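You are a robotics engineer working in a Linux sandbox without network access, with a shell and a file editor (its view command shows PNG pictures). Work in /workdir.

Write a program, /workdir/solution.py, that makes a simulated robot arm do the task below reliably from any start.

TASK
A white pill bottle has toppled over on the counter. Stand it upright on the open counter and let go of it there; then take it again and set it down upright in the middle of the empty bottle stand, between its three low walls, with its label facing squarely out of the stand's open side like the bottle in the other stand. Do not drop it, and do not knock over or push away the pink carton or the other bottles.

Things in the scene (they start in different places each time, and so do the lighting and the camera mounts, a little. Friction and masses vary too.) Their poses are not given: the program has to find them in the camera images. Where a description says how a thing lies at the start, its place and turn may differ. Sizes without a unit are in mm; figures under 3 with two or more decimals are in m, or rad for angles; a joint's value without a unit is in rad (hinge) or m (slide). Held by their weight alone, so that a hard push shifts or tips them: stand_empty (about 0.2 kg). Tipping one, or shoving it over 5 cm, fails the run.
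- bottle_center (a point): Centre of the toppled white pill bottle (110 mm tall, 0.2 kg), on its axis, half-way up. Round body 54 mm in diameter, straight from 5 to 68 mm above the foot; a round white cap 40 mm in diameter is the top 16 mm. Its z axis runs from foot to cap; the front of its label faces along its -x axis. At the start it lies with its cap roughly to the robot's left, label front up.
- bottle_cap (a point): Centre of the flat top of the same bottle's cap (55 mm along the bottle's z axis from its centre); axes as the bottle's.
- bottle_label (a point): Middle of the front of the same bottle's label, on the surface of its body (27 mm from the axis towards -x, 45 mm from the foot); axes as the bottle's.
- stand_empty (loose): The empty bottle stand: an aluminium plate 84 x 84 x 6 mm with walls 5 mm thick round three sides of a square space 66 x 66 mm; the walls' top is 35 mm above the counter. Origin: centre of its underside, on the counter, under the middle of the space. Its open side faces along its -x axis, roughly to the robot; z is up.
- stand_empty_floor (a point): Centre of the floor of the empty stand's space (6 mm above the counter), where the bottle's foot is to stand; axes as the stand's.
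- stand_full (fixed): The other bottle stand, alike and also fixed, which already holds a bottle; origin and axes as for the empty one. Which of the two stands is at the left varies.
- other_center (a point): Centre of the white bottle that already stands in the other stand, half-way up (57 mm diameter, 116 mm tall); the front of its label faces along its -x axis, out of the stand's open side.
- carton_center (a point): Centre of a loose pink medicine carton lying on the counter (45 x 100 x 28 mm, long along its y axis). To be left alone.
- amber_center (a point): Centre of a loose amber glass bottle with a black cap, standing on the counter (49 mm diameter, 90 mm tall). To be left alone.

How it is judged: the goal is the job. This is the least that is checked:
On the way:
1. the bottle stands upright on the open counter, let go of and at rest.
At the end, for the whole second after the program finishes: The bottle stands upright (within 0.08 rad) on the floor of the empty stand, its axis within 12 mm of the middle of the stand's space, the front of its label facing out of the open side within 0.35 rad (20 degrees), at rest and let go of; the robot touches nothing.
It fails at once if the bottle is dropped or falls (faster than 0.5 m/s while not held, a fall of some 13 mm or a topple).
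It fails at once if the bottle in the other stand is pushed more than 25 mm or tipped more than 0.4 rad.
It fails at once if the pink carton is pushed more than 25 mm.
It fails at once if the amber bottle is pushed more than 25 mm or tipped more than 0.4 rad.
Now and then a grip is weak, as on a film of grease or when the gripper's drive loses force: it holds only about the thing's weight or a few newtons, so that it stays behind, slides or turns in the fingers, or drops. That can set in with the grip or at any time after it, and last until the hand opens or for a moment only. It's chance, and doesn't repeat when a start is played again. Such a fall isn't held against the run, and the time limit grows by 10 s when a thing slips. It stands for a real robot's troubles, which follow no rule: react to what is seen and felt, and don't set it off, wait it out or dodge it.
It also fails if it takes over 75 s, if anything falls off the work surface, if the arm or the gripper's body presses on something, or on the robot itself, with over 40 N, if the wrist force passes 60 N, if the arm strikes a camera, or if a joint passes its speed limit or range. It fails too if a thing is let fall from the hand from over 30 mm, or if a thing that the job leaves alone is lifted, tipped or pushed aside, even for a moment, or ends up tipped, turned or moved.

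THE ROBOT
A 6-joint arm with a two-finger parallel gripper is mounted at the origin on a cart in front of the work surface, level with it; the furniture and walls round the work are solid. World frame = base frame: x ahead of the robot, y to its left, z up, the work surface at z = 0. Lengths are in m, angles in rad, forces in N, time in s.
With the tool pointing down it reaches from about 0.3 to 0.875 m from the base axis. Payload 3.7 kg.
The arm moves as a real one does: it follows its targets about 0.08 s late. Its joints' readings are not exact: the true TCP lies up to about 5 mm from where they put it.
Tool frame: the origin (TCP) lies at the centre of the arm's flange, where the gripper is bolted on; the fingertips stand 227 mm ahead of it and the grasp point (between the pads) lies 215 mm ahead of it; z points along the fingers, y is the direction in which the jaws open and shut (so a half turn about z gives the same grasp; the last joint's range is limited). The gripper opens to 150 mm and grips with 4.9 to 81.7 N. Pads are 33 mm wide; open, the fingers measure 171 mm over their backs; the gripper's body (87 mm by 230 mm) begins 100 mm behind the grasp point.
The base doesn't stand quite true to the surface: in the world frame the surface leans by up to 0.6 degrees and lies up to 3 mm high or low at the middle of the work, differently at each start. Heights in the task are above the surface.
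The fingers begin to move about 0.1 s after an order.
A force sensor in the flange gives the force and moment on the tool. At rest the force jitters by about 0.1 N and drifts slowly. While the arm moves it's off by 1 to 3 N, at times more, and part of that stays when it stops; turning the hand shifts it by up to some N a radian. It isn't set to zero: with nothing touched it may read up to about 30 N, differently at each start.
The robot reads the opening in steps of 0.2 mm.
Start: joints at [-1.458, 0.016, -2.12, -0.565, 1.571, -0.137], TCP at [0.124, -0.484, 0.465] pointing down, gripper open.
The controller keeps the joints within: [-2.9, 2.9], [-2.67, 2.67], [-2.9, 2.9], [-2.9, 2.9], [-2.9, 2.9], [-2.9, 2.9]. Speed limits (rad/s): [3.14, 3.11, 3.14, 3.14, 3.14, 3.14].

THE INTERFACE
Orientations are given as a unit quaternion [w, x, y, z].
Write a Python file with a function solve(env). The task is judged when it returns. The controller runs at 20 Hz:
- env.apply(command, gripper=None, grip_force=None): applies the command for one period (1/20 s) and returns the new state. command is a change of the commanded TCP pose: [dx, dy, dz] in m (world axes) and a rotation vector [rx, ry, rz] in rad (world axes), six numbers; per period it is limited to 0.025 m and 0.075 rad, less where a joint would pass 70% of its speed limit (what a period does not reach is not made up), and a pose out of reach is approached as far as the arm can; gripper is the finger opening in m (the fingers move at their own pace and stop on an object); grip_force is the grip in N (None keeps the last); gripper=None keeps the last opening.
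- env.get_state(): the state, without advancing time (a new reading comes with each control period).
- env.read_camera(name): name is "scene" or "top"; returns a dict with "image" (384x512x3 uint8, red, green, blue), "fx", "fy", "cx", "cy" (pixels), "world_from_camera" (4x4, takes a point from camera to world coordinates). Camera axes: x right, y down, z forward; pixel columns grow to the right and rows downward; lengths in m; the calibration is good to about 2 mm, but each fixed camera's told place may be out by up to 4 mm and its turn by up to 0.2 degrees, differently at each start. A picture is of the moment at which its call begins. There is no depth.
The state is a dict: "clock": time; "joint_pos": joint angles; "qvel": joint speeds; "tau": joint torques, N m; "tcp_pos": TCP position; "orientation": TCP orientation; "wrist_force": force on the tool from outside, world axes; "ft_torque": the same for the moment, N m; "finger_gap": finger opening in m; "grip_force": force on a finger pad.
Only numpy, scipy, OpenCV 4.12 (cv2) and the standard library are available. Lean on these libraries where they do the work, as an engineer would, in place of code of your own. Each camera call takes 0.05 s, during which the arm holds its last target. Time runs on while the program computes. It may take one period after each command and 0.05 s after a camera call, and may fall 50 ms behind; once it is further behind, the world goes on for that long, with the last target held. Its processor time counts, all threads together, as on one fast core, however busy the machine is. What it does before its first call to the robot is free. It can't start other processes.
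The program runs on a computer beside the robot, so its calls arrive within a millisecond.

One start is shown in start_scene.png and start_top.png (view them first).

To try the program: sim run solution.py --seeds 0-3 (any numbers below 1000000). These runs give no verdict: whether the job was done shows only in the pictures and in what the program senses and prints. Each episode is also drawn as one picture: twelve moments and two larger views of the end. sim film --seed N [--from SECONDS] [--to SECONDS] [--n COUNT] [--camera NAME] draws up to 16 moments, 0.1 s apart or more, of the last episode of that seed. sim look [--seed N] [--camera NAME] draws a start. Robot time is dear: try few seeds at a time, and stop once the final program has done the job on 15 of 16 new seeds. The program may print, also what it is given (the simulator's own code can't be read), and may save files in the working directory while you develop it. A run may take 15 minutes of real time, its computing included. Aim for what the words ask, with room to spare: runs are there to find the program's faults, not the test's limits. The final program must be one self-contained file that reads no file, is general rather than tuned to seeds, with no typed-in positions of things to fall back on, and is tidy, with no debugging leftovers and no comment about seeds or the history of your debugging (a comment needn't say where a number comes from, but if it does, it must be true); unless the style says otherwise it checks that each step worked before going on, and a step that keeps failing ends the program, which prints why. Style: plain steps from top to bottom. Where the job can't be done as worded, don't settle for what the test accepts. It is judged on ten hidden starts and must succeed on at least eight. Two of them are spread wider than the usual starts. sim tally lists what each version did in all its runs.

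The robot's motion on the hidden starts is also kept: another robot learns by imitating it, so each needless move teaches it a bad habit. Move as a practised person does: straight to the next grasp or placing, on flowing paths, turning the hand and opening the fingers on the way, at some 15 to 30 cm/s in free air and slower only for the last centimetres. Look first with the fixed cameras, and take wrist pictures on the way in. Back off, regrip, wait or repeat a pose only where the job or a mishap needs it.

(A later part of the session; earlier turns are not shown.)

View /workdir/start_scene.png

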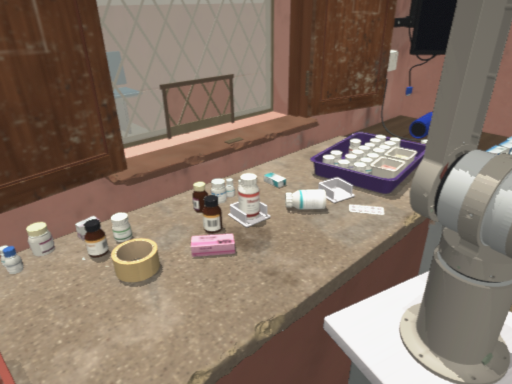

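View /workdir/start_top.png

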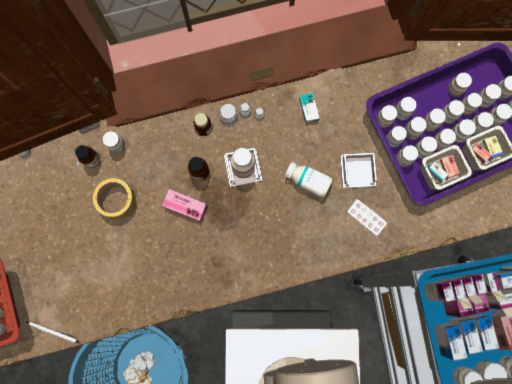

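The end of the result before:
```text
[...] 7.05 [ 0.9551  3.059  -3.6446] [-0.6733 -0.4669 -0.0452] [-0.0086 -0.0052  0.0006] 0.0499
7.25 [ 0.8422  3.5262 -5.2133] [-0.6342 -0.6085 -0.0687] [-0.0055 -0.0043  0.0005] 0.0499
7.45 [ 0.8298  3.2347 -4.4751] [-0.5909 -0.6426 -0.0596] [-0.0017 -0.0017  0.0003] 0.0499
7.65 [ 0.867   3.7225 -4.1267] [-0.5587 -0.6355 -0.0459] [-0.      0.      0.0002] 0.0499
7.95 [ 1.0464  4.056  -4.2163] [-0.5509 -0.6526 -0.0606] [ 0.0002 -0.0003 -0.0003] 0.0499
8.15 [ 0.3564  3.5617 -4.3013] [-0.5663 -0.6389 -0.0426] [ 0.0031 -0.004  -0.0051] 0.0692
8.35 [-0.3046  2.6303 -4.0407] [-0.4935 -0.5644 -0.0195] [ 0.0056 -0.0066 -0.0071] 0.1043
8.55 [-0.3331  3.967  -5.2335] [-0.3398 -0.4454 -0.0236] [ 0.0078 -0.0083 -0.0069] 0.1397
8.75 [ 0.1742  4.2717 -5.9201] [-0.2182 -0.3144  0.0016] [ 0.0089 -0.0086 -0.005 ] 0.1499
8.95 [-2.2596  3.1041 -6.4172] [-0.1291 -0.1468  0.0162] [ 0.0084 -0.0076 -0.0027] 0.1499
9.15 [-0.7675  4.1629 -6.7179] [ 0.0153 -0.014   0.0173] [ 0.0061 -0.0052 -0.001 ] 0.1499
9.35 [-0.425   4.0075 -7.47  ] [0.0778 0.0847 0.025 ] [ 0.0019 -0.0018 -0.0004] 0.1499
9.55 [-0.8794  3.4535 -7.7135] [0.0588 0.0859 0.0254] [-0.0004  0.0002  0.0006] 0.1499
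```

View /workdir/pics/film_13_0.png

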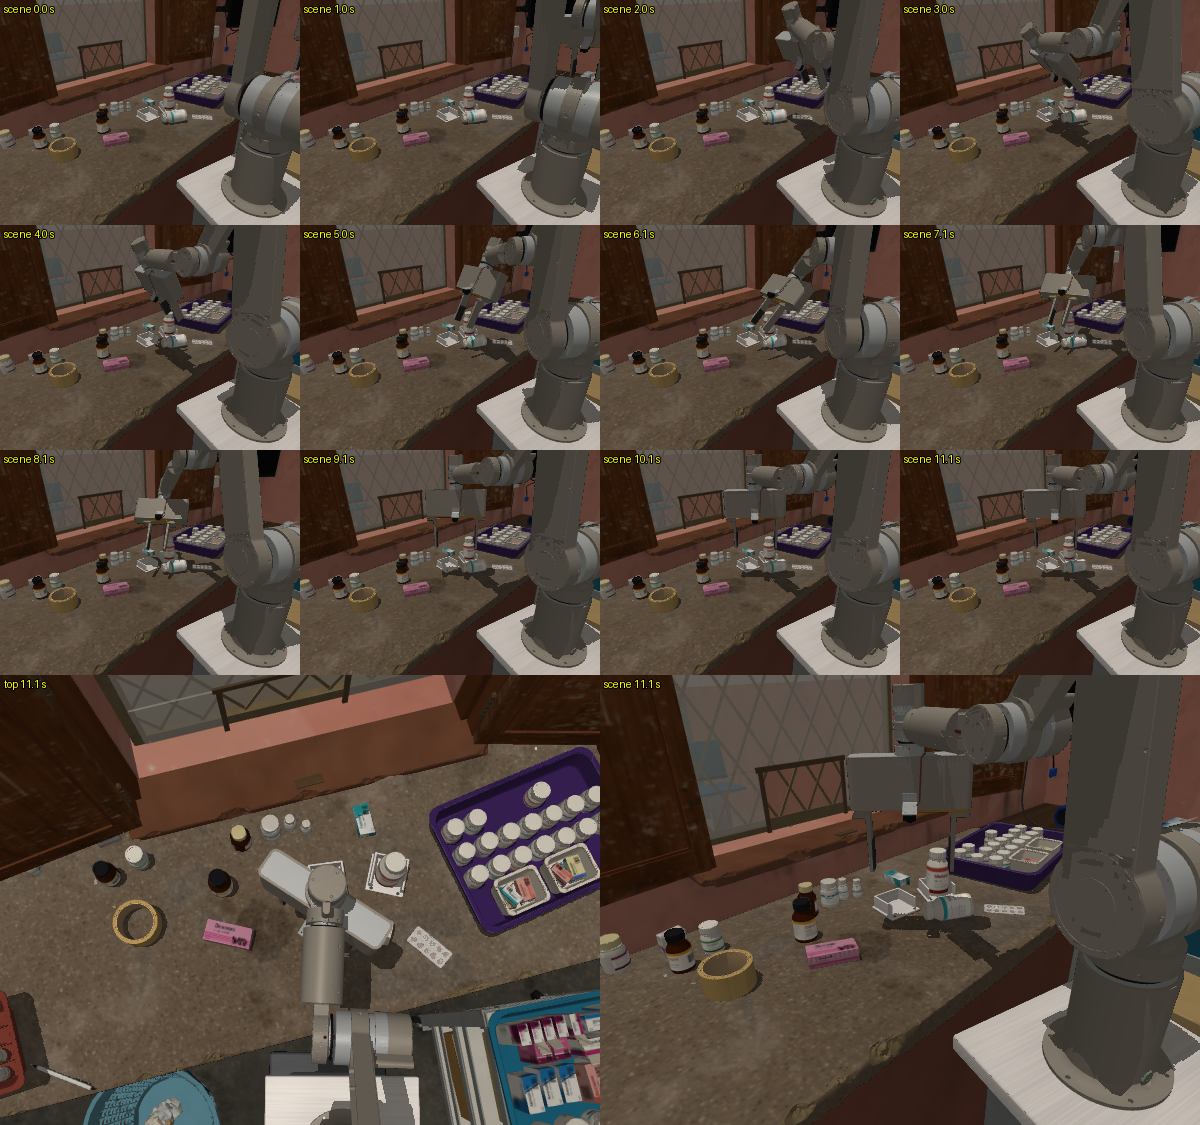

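```bash
cd /workdir; cat > col.py <<'E'
import pickle,cv2,numpy as np
rows=[]
for i in (0,2,5,6,11):
    d=pickle.load(open(f'data/s{i}.pkl','rb')); r=[]
    for n in ('top','scene'):
        im=d[n]['image']; f=cv2.GaussianBlur(im.astype('f4'),(0,0),.7)+4; L=np.log(f)
        F=np.stack([L[...,0]-L[...,1],L[...,1]-L[...,2],L[...,1]],-1)
        ref=np.median(F[230:290,130:260].reshape(-1,3),0); print(i,n,ref,np.exp(ref[2]))
        D=F-ref
        r.append(np.clip(np.stack([128+D[...,0]*600,128+D[...,1]*600,128+D[...,2]*130],-1),0,255).astype('u1')[60:330])
        ok=(abs(D[...,0])<.09)&(abs(D[...,1])<.13)&(D[...,2]<.35)&(D[...,2]>-1.0)
        r.append((im*(~ok[...,None])+ok[...,None]*np.array([0,160,0])).astype('u1')[60:330])
    rows.append(np.hstack(r))
cv2.imwrite('p.png',np.vstack(rows)[...,::-1])
E
python3 col.py
```

View /workdir/p.png

```text
0 top [0.16053152 0.23884273 4.7669096 ] 117.5554
0 scene [0.09877133 0.12778544 4.7492843 ] 115.50159
2 top [0.1733141  0.25754166 4.7691073 ] 117.814026
2 scene [0.10972691 0.13797832 4.814344  ] 123.26592
5 top [0.19370341 0.27626824 4.8987427 ] 134.12103
5 scene [0.12752628 0.16375637 5.1328287 ] 169.4959
6 top [0.16525102 0.22086406 4.7908945 ] 120.40903
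6 scene [0.1156249  0.12684298 4.907127  ] 135.25027
11 top [0.16908908 0.23358679 4.7560177 ] 116.28193
11 scene [0.11326051 0.13498664 4.739558  ] 114.38367
```

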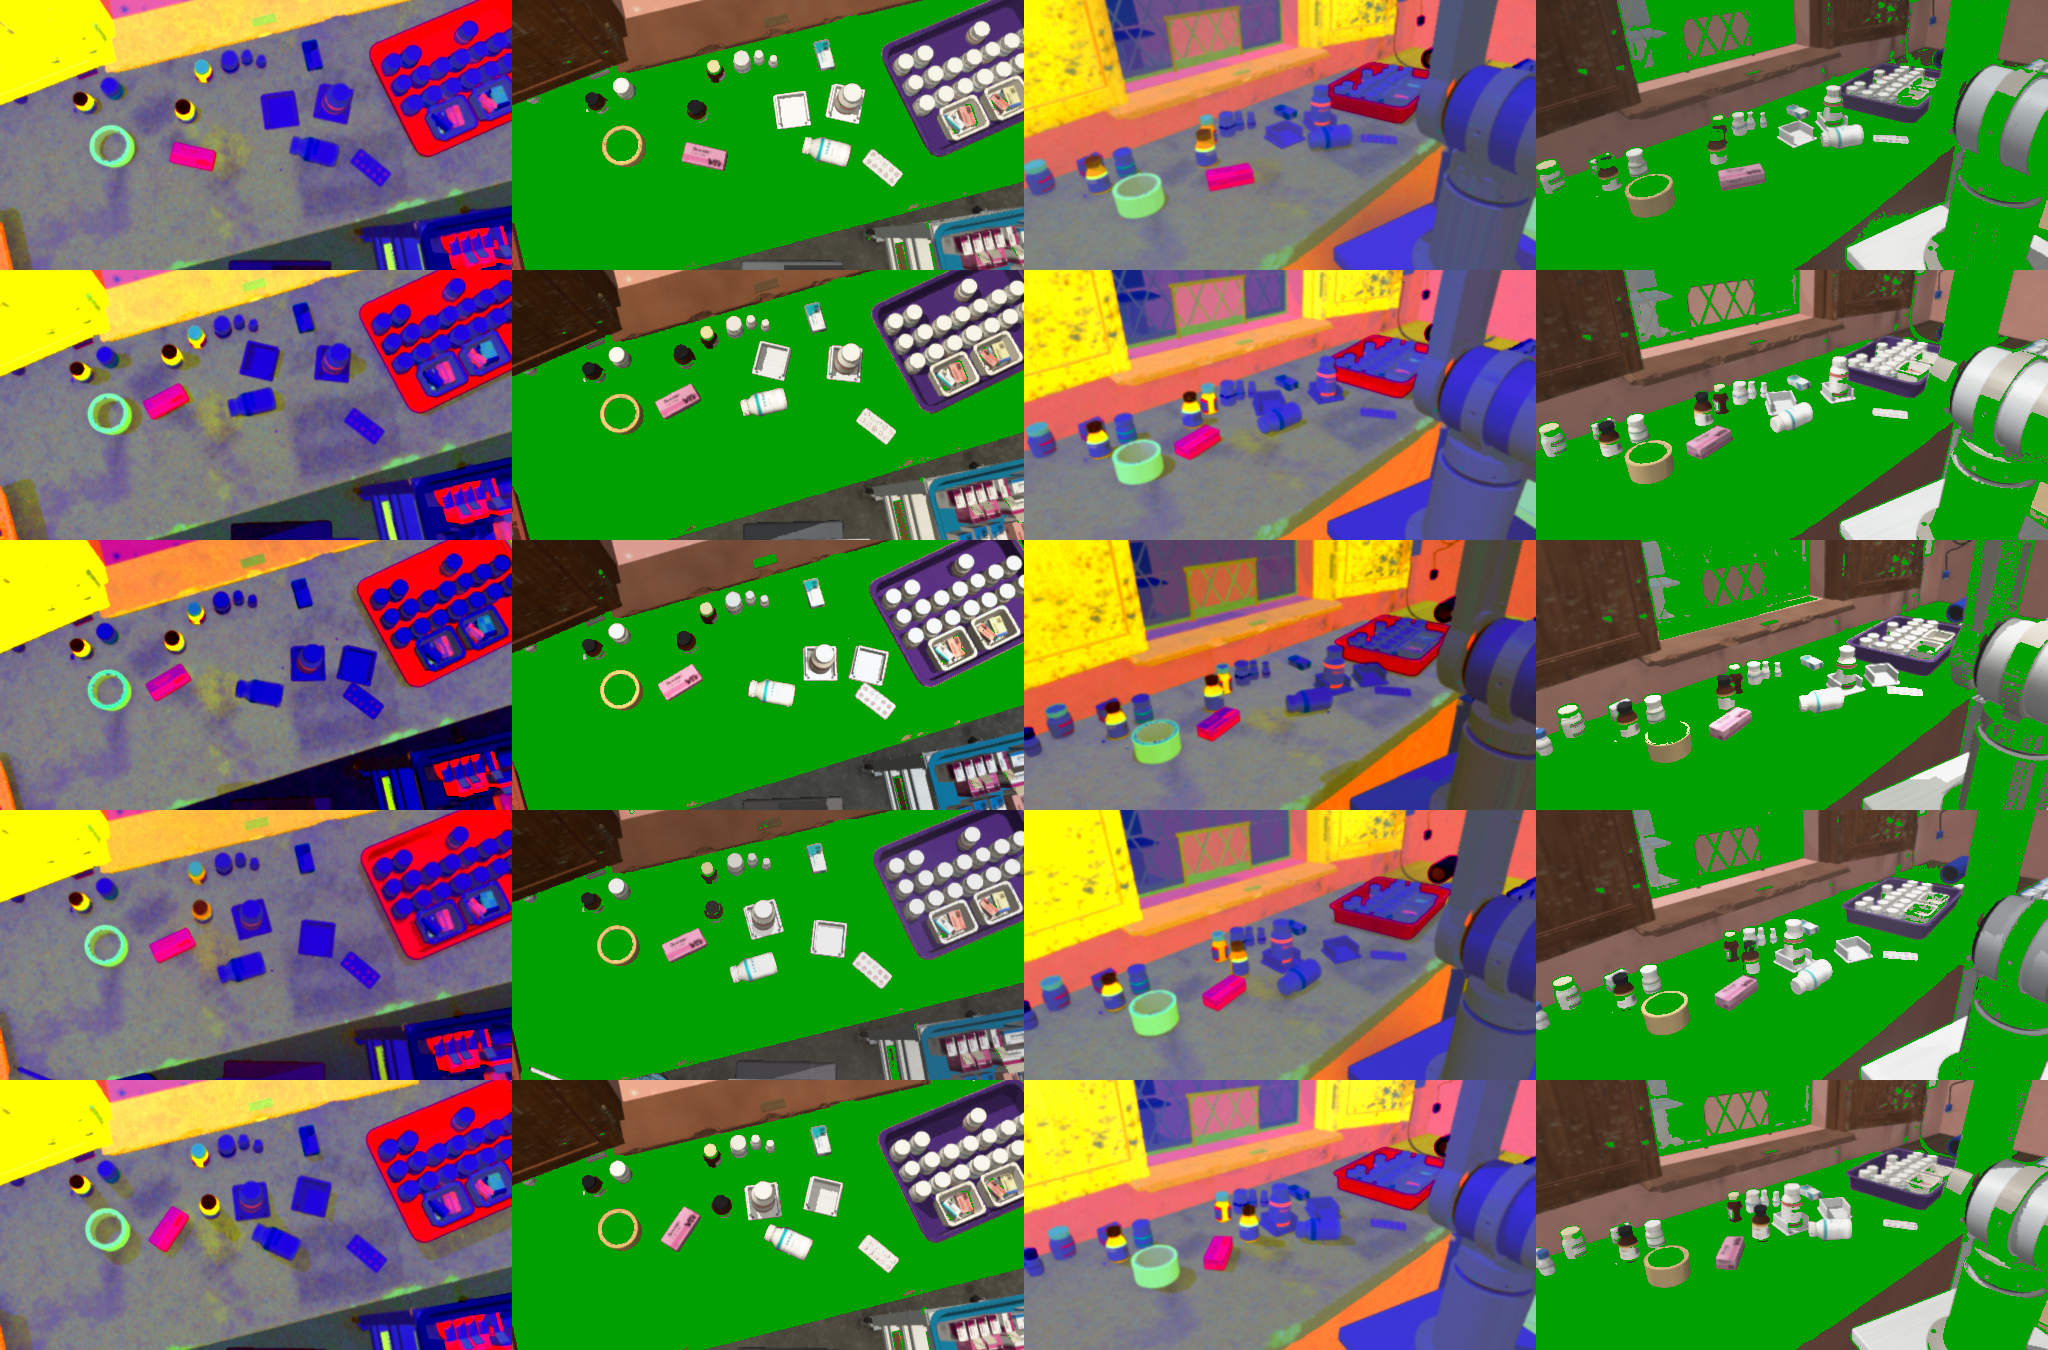

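```bash
cd /workdir; cat > vis.py <<'E'
import cv2
import numpy as np
from scipy import ndimage
from scipy.optimize import least_squares
from scipy.spatial.transform import Rotation

UP = np.array([0.0, 0.0, 1.0])

def unit(v):
    return v / np.linalg.norm(v, axis=-1, keepdims=True)

def turn(yaw):
    return Rotation.from_rotvec(np.multiply.outer(yaw, UP))

def lathe(profile, n=32):
    a = np.linspace(0, 2 * np.pi, n, endpoint=False)
    return np.vstack([np.c_[r * np.cos(a), r * np.sin(a), np.full(n, z)] for z, r in profile]) / 1000

def box(x, y, z):
    return np.array([(i, j, k) for i in x for j in y for k in z]) / 1000

BOTTLE = [lathe([(0, 23), (5, 27), (68, 27), (77, 24.5), (87, 17)]), lathe([(94, 20), (110, 20)])]
STAND = [box((-42, 42), (-42, 42), (0, 6)), box((33, 38), (-38, 38), (6, 35)),
         box((-33, 38), (33, 38), (6, 35)), box((-33, 38), (-38, -33), (6, 35))]
OTHER = [lathe([(6, 28.5), (80, 28.5), (96, 19)]), lathe([(103, 21), (122, 21)])]

class View:
    def __init__(self, shot):
        self.rgb = shot["image"].astype(np.float32)
        self.focal = np.array([shot["fx"], shot["fy"]])
        self.centre = np.array([shot["cx"], shot["cy"]])
        self.axes = shot["world_from_camera"][:3, :3]
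        self.eye = shot["world_from_camera"][:3, 3]
        r, g, b = self.rgb.transpose(2, 0, 1)
        self.pale = b - 0.5 * r
        self.teal = (np.minimum(g, b) - r) / (g + 20)
    def project(self, points):
        p = (points - self.eye) @ self.axes
        return p[..., :2] / p[..., 2:] * self.focal + self.centre
    def at_height(self, pixel, z):
        ray = self.axes @ np.r_[(pixel - self.centre) / self.focal, 1]
        return self.eye + ray * (z - self.eye[2]) / ray[2]

def sample(image, pixels):
    return ndimage.map_coordinates(image, [pixels[..., 1], pixels[..., 0]], order=1, mode="nearest")

def outline(view, parts, pose):
    rot, pos = pose
    hulls, points, normals, owner = [], [], [], []
    for k, part in enumerate(parts):
        px = view.project(rot.apply(part) + pos).astype(np.float32)
        i = cv2.convexHull(px, returnPoints=False).ravel()
        hull, corners = px[np.r_[i, i[0]]], part[np.r_[i, i[0]]]
        step = np.diff(hull, axis=0)
        along = np.r_[0, np.cumsum(np.linalg.norm(step, axis=1))]
        s = np.arange(0.5, along[-1], 1.3)
        points.append(np.stack([np.interp(s, along, c) for c in corners.T], 1))
        normals.append(unit(step[np.searchsorted(along, s) - 1]) @ [[0, -1], [1, 0]])
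        hulls.append(hull); owner += [k] * len(s)
    points, normals = np.vstack(points), np.vstack(normals)
    outside = view.project(rot.apply(points) + pos) + 1.2 * normals
    keep = [all(cv2.pointPolygonTest(h, (float(u), float(v)), False) < 0 for h in hulls) for u, v in outside]
    return points[keep], normals[keep]

def find_edges(view, parts, pose, reach):
    points, normals = outline(view, parts, pose)
    px = view.project(pose[0].apply(points) + pose[1])
    t = np.arange(-reach - 1, reach + 1.01, 0.25)
    fall = -ndimage.gaussian_filter1d(sample(view.pale, px[:, None] + t[:, None] * normals[:, None]), 2, axis=1, order=1) * 4
    best = 4 + fall[:, 4:-4].argmax(1)
    a, b, c = (fall[np.arange(len(best)), best + d] for d in (-1, 0, 1))
    good = (b > 7) & (b >= a) & (b >= c)
    shift = t[best] + 0.125 * (a - c) / np.minimum(a - 2 * b + c, -1e-6)
    return points[good], normals[good], (px + shift[:, None] * normals)[good], len(points)

def fit(views, parts, pose_of, x, reaches=(3, 2, 1.5)):
    for reach in reaches:
        edges = [find_edges(v, parts, pose_of(x), reach) for v in views]
        def misfit(x):
            rot, pos = pose_of(x)
            return np.concatenate([((v.project(rot.apply(p) + pos) - px) * n).sum(1) for v, (p, n, px, _) in zip(views, edges)])
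        r = least_squares(misfit, x, loss="cauchy", f_scale=0.3*reach, x_scale="jac", max_nfev=6)
        x = r.x
    return x, (abs(r.fun) < 0.8).sum() / sum(e[3] for e in edges), r.fun

def standing(x):
    return turn(x[2]), np.array([x[0], x[1], 0])

def lying(x):
    rot = turn(x[2]) * Rotation.from_rotvec([0, np.pi / 2, 0])
    return rot, np.array([x[0], x[1], 0.027]) - rot.apply([0, 0, 0.055])
E
cat > t1.py <<'E'
from vis import *
import pickle,time
np.set_printoptions(precision=4,suppress=True,linewidth=150)
tiles=[];un=[]
for i in range(12):
    d=pickle.load(open(f'data/s{i}.pkl','rb')); top,sc=View(d['top']),View(d['scene'])
    lab,n=ndimage.label(top.teal>.25); best=[]
    t=time.time()
    for k,c in enumerate(ndimage.center_of_mass(lab>0,lab,range(1,n+1))):
        p=top.at_height(np.array(c[::-1]),.048)
        if not(.35<p[0]<.62) or abs(p[1])>.25 or (lab==k+1).sum()<20: continue
        for yaw in np.arange(.9,2.3,.2):
            x,q,f=fit([top],BOTTLE,lying,np.r_[p[:2]-.012*np.array([np.cos(yaw),np.sin(yaw)]),yaw]); best.append((q,x,np.median(f)))
    q,x,m=max(best,key=lambda b:b[0]); t=time.time()
    xs,qs,f=fit([sc],BOTTLE,lying,x)
    print(i,x,round(q,2),round(m,2),(xs-x)*1000,round(qs,2),round(np.median(f),2),time.time()-t)
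    rot,pos=lying(x)
    A,Z=np.meshgrid(np.radians(np.arange(-100,100,.5)),np.arange(.080,0,-.00025))
    P=rot.apply(np.stack([-.027*np.cos(A),-.027*np.sin(A),Z],-1).reshape(-1,3))+pos
    uv=top.project(P).reshape(*A.shape,2).astype('f4'); u=cv2.remap(d['top']['image'],uv[...,0],uv[...,1],cv2.INTER_CUBIC); u[:30,200]=(255,0,0); un.append(u)
    for v,xx in((top,x),(sc,xs)):
        rot,pos=lying(xx); c=v.project(np.r_[xx[:2],.027]).astype(int)-32
        im=cv2.resize(v.rgb[c[1]:c[1]+64,c[0]:c[0]+64].astype('u1'),None,fx=6,fy=6,interpolation=cv2.INTER_CUBIC)
        for p in v.project(rot.apply(outline(v,BOTTLE,(rot,pos))[0])+pos): cv2.circle(im,tuple(((p-c+.5)*6).astype(int)),1,(255,0,0),-1)
        tiles.append(im)
cv2.imwrite('p.png',np.vstack([np.hstack(tiles[r*4:r*4+4]) for r in range(3)])[...,::-1])
cv2.imwrite('q.png',np.vstack([np.hstack(un[r*4:r*4+4]) for r in range(3)])[...,::-1])
E
python3 t1.py
```

View /workdir/p.png

View /workdir/q.png

```text
0 [ 0.4608 -0.0497  1.3191] 0.89 -0.04 [-4.7931 -3.4351 10.9362] 0.76 -0.25 0.014840126037597656
1 [0.4492 0.0236 1.8872] 0.86 -0.03 [ 2.7506 -2.1008  9.0534] 0.94 -0.24 0.014602422714233398
2 [0.4846 0.0891 1.7792] 0.91 -0.06 [-10.1101   4.8578   5.8666] 0.88 -0.1 0.014197349548339844
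3 [ 0.4625 -0.043   1.4677] 0.88 0.07 [0.227  5.4859 2.346 ] 0.7 -0.18 0.01601552963256836
4 [ 0.4466 -0.0494  1.5285] 0.88 0.24 [12.2493 -4.1742 23.2786] 0.79 -0.33 0.014549732208251953
5 [0.446  0.0677 1.3534] 0.82 0.14 [6.3989 0.9824 7.9941] 0.72 -0.47 0.01620006561279297
6 [0.4161 0.1026 1.8898] 0.85 -0.01 [  9.3843  -1.091  -14.5763] 0.82 -0.28 0.020266294479370117
7 [0.4482 0.0972 1.3839] 0.83 0.02 [-4.273  -0.4395 -5.985 ] 0.67 -0.2 0.016092538833618164
8 [0.4977 0.0014 2.1211] 0.83 0.07 [9.1735 0.6023 7.1183] 0.89 -0.2 0.014103412628173828
9 [0.429  0.0697 1.9229] 0.89 0.01 [-6.4273  0.5706  9.6892] 0.91 -0.36 0.015676498413085938
10 [0.5453 0.0126 1.3873] 0.86 0.01 [ 5.4344 -3.4517  3.291 ] 0.92 -0.26 0.015613317489624023
11 [0.4368 0.032  1.1515] 0.85 -0.04 [-1.7627  3.4601 -4.2862] 0.83 0.01 0.015349149703979492
```

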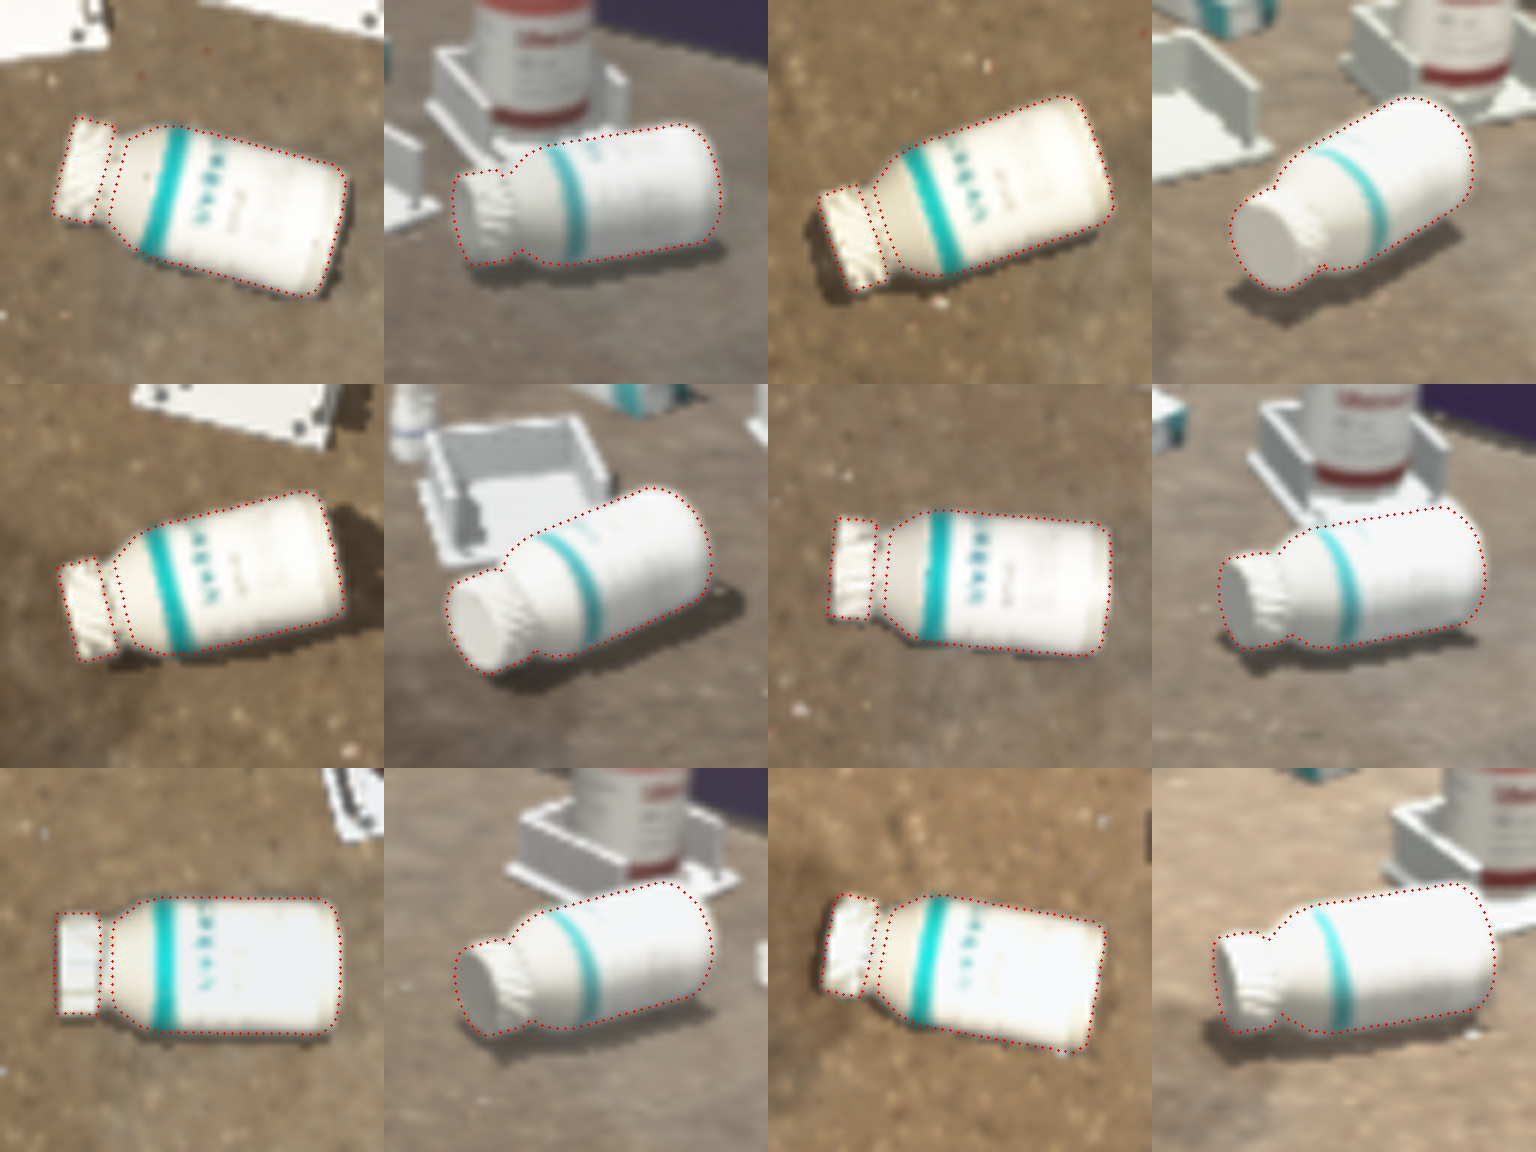

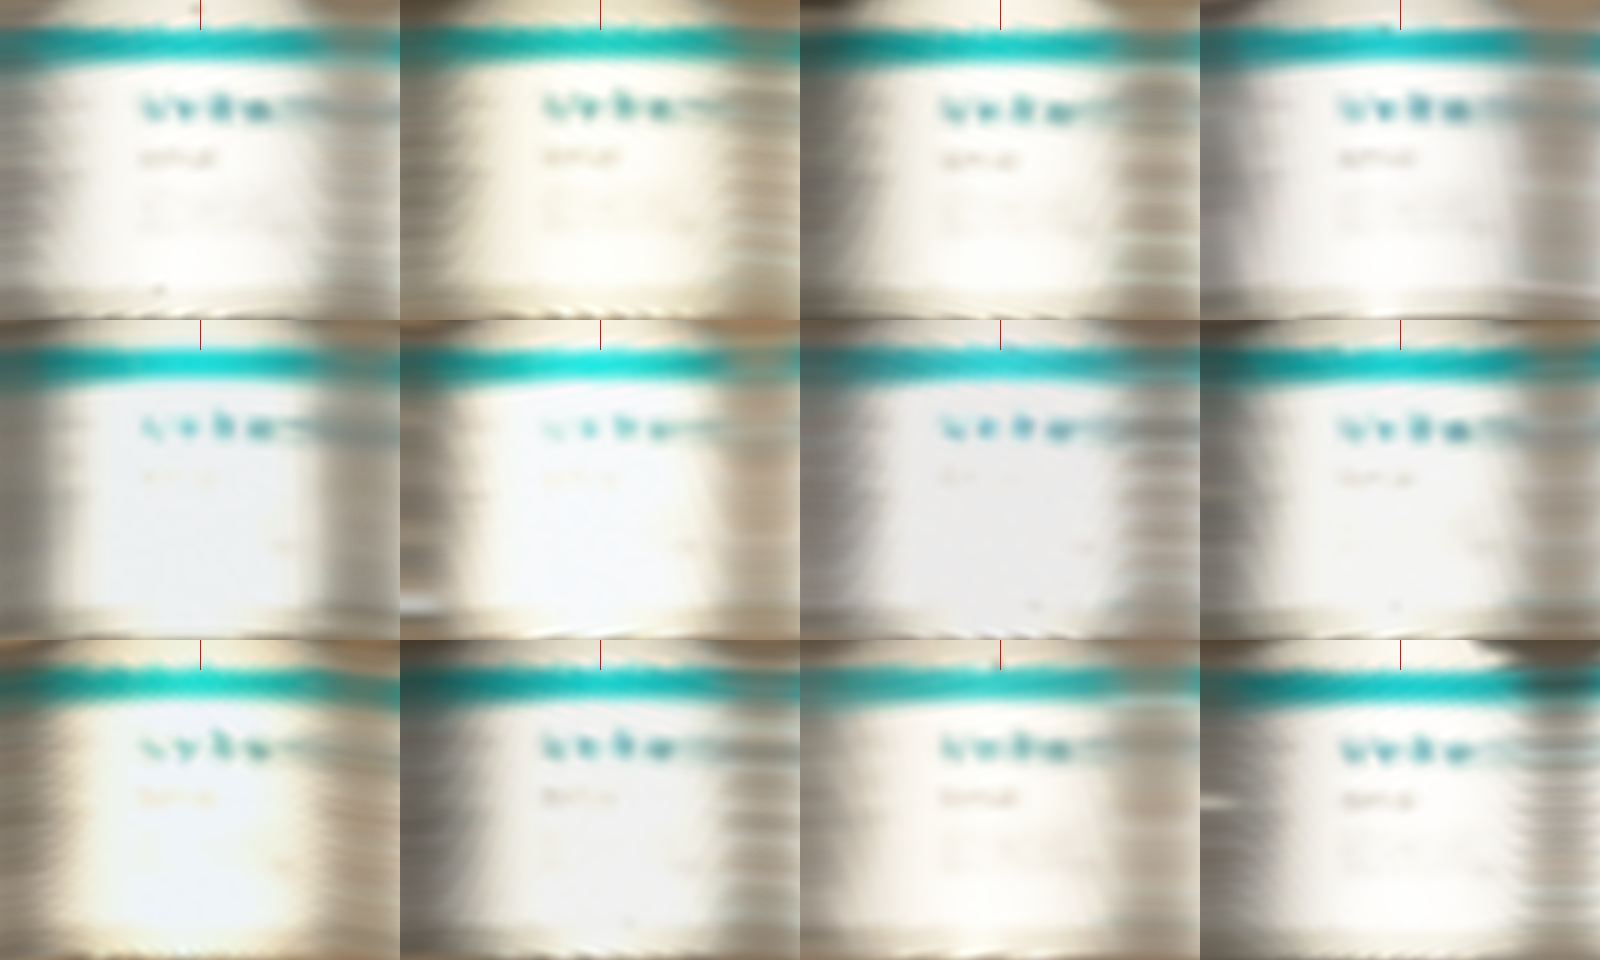

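```bash
cd /workdir; cat >> vis.py <<'E'

CELL = 0.004
GRID_X, GRID_Y = np.arange(0.12, 0.88, CELL), np.arange(-0.46, 0.5, CELL)
GRID = np.stack(np.meshgrid(GRID_X, GRID_Y, [0.0], indexing="ij"), -1)[:, :, 0]

def tints(view):
    log = np.log(cv2.GaussianBlur(view.rgb, (0, 0), 0.7) + 4)
    return np.dstack([log[..., 0] - log[..., 1], log[..., 1] - log[..., 2], log[..., 1]])

def counter_mask(view):
    tint = tints(view)
    middle = view.project(GRID[(abs(GRID[..., 0] - 0.5) < 0.15) & (abs(GRID[..., 1]) < 0.3)])
    d = tint - [np.median(sample(c, middle)) for c in tint.transpose(2, 0, 1)]
    return ((abs(d[..., 0]) < 0.09) & (abs(d[..., 1]) < 0.13) & (d[..., 2] > -1) & (d[..., 2] < 0.35)).astype(np.float32)

def plan_view(view, image, z=0.0):
    return cv2.remap(image, view.project(GRID + z * UP).astype(np.float32), None, cv2.INTER_LINEAR)

def stand_guesses(top, counter):
    tint = tints(top)
    grey = plan_view(top, (1 - counter) * (top.pale > 25) * (abs(tint[..., 0]) < 0.3) * (abs(tint[..., 1]) < .3), 0.015)
    bare = plan_view(top, counter, 0.015)
    cells = np.mgrid[-18:19, -18:19] * CELL
    yaws = np.radians(np.arange(-42, 45, 6))
    scores = []
    for yaw in yaws:
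        c, s = np.cos(yaw), np.sin(yaw)
        size = np.maximum(abs(c * cells[0] + s * cells[1]), abs(c * cells[1] - s * cells[0]))
        plate, around = (size < 0.042) & (size > 0.028), (size > 0.046) & (size < 0.054)
        scores.append(cv2.filter2D(grey, -1, plate / plate.sum()) * cv2.filter2D(bare, -1, around / around.sum()))
    score, which = np.max(scores, 0), np.argmax(scores, 0)
    out = []
    for _ in range(4):
        i = np.unravel_index(score.argmax(), score.shape)
        out.append((np.r_[GRID[i][:2], yaws[which[i]]], score[i]))
        score[np.linalg.norm(GRID - GRID[i], axis=2) < 0.07] = 0
    return out
E
cat > t2.py <<'E'
from vis import *
import pickle,time
np.set_printoptions(precision=3,suppress=True,linewidth=170)
tiles=[]
for i in range(12):
    d=pickle.load(open(f'data/s{i}.pkl','rb')); top,sc=View(d['top']),View(d['scene'])
    t=time.time();G=stand_guesses(top,counter_mask(top)); print(i,[round(float(g[1]),2) for g in G],time.time()-t)
    red=np.maximum(tints(top)[...,0]-.2,0)
    res=[]
    for x0,_ in G[:2]:
        r=sample(red,top.project(np.r_[x0[:2],0]+lathe([(z,27) for z in range(10,90,5)]))).mean()
        res.append((r,x0))
    res.sort(key=lambda r:r[0])
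    for (r,x0),M in zip(res,(STAND,STAND+OTHER)):
        x,q,f=fit([top],M,standing,x0); xs,qs,fs=fit([sc],M,standing,x,(4,3,2,1.5))
        print('   red %.3f'%r,x,round(q,2),round(np.median(f),2),(xs-x)*1000,round(qs,2),round(np.median(fs),2))
        for v,xx in((top,x),(sc,xs)):
            rot,pos=standing(xx); c=v.project(np.r_[xx[:2],.045]).astype(int)-32
            im=cv2.resize(v.rgb[c[1]:c[1]+64,c[0]:c[0]+64].astype('u1'),None,fx=6,fy=6,interpolation=cv2.INTER_CUBIC)
            for p in v.project(rot.apply(outline(v,M,(rot,pos))[0])+pos): cv2.circle(im,tuple(((p-c+.5)*6).astype(int)),1,(255,0,0),-1)
            tiles.append(im)
cv2.imwrite('p.png',np.vstack([np.hstack(tiles[r*4:r*4+4]) for r in (0,2,5,11)])[...,::-1])
E
python3 t2.py
```

View /workdir/p.png

```text
0 [0.97, 0.89, 0.47, 0.47] 0.5398430824279785
   red 0.000 [0.564 0.031 0.137] 1.0 0.15 [ -2.842  -5.133 -22.331] 0.95 0.37
   red 0.003 [ 0.581 -0.102 -0.213] 0.97 0.1 [ -8.624  -1.962 -12.162] 0.67 0.17
1 [0.96, 0.92, 0.48, 0.48] 0.5448594093322754
   red 0.000 [ 0.582  0.047 -0.054] 0.84 0.28 [  1.745  -1.963 -29.377] 0.87 0.44
   red 0.003 [ 0.561 -0.107 -0.135] 0.96 0.19 [ -0.039  -1.626 -31.202] 0.61 0.28
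2 [0.95, 0.89, 0.48, 0.48] 0.5485024452209473
   red 0.000 [ 0.596  0.065 -0.268] 0.97 0.13 [-12.327   5.546 -26.832] 0.6 0.16
   red 0.003 [ 0.582 -0.119 -0.134] 0.99 0.19 [-11.404   7.764 -34.652] 0.71 0.3
3 [0.94, 0.89, 0.48, 0.48] 0.547619104385376
   red 0.000 [ 0.589  0.075 -0.202] 1.0 0.17 [ 4.099  3.154 -6.403] 0.88 0.17
   red 0.002 [ 0.589 -0.128 -0.205] 0.98 0.2 [  0.408   3.586 -34.414] 0.62 0.09
4 [0.95, 0.94, 0.49, 0.48] 0.557711124420166
   red 0.000 [ 0.576  0.13  -0.201] 0.99 0.15 [11.023 -2.198 -0.251] 0.88 0.29
   red 0.001 [ 0.547 -0.147  0.191] 0.9 -0.0 [12.327 -4.773 24.012] 0.64 0.2
5 [0.98, 0.9, 0.51, 0.46] 0.5472023487091064
   red 0.000 [ 0.507 -0.178 -0.276] 0.99 0.23 [  5.903   0.86  -22.115] 0.81 0.32
   red 0.001 [ 0.517 -0.056 -0.023] 0.94 0.13 [  5.349   0.651 -30.031] 0.6 0.3
6 [0.97, 0.92, 0.47, 0.46] 0.5504889488220215
   red 0.000 [ 0.499 -0.084 -0.099] 0.98 0.07 [ 8.996 -3.838 -8.22 ] 0.95 0.22
   red 0.000 [0.544 0.081 0.291] 0.9 -0.07 [  9.423  -2.476 -13.907] 0.7 0.15
7 [0.95, 0.93, 0.48, 0.46] 0.5348119735717773
   red 0.000 [0.577 0.058 0.194] 0.99 0.14 [ -4.74   -1.596 -24.567] 0.69 0.25
   red 0.003 [ 0.603 -0.114  0.171] 0.9 0.1 [ -5.671  -0.416 -11.271] 0.63 0.29
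8 [0.97, 0.94, 0.47, 0.47] 0.574333906173706
   red 0.000 [ 0.58  -0.141 -0.082] 0.97 0.14 [11.286 -4.021  3.654] 0.87 0.13
   red 0.003 [0.531 0.127 0.115] 0.89 0.09 [ 9.715 -1.337  6.014] 0.82 0.17
9 [0.93, 0.91, 0.48, 0.45] 0.6108167171478271
   red 0.000 [ 0.523 -0.179  0.254] 0.97 0.19 [-6.243 -1.758 43.627] 0.83 0.31
   red 0.002 [ 0.531 -0.046 -0.19 ] 0.95 0.13 [ -7.221  -0.19  -15.692] 0.61 0.25
10 [0.95, 0.86, 0.48, 0.48] 0.5616979598999023
   red 0.000 [0.493 0.136 0.2  ] 0.88 0.05 [ 5.215 -3.811 -1.313] 0.99 0.14
   red 0.005 [ 0.603 -0.14  -0.32 ] 0.99 0.13 [ 3.767 -4.429 -4.537] 0.82 0.13
11 [0.95, 0.91, 0.48, 0.47] 0.5845768451690674
   red 0.000 [ 0.552 -0.057 -0.22 ] 0.99 0.2 [ -2.385   4.444 -23.339] 0.75 0.13
   red 0.002 [0.537 0.092 0.143] 0.9 0.14 [ -2.322   4.549 -55.931] 0.69 0.26
```

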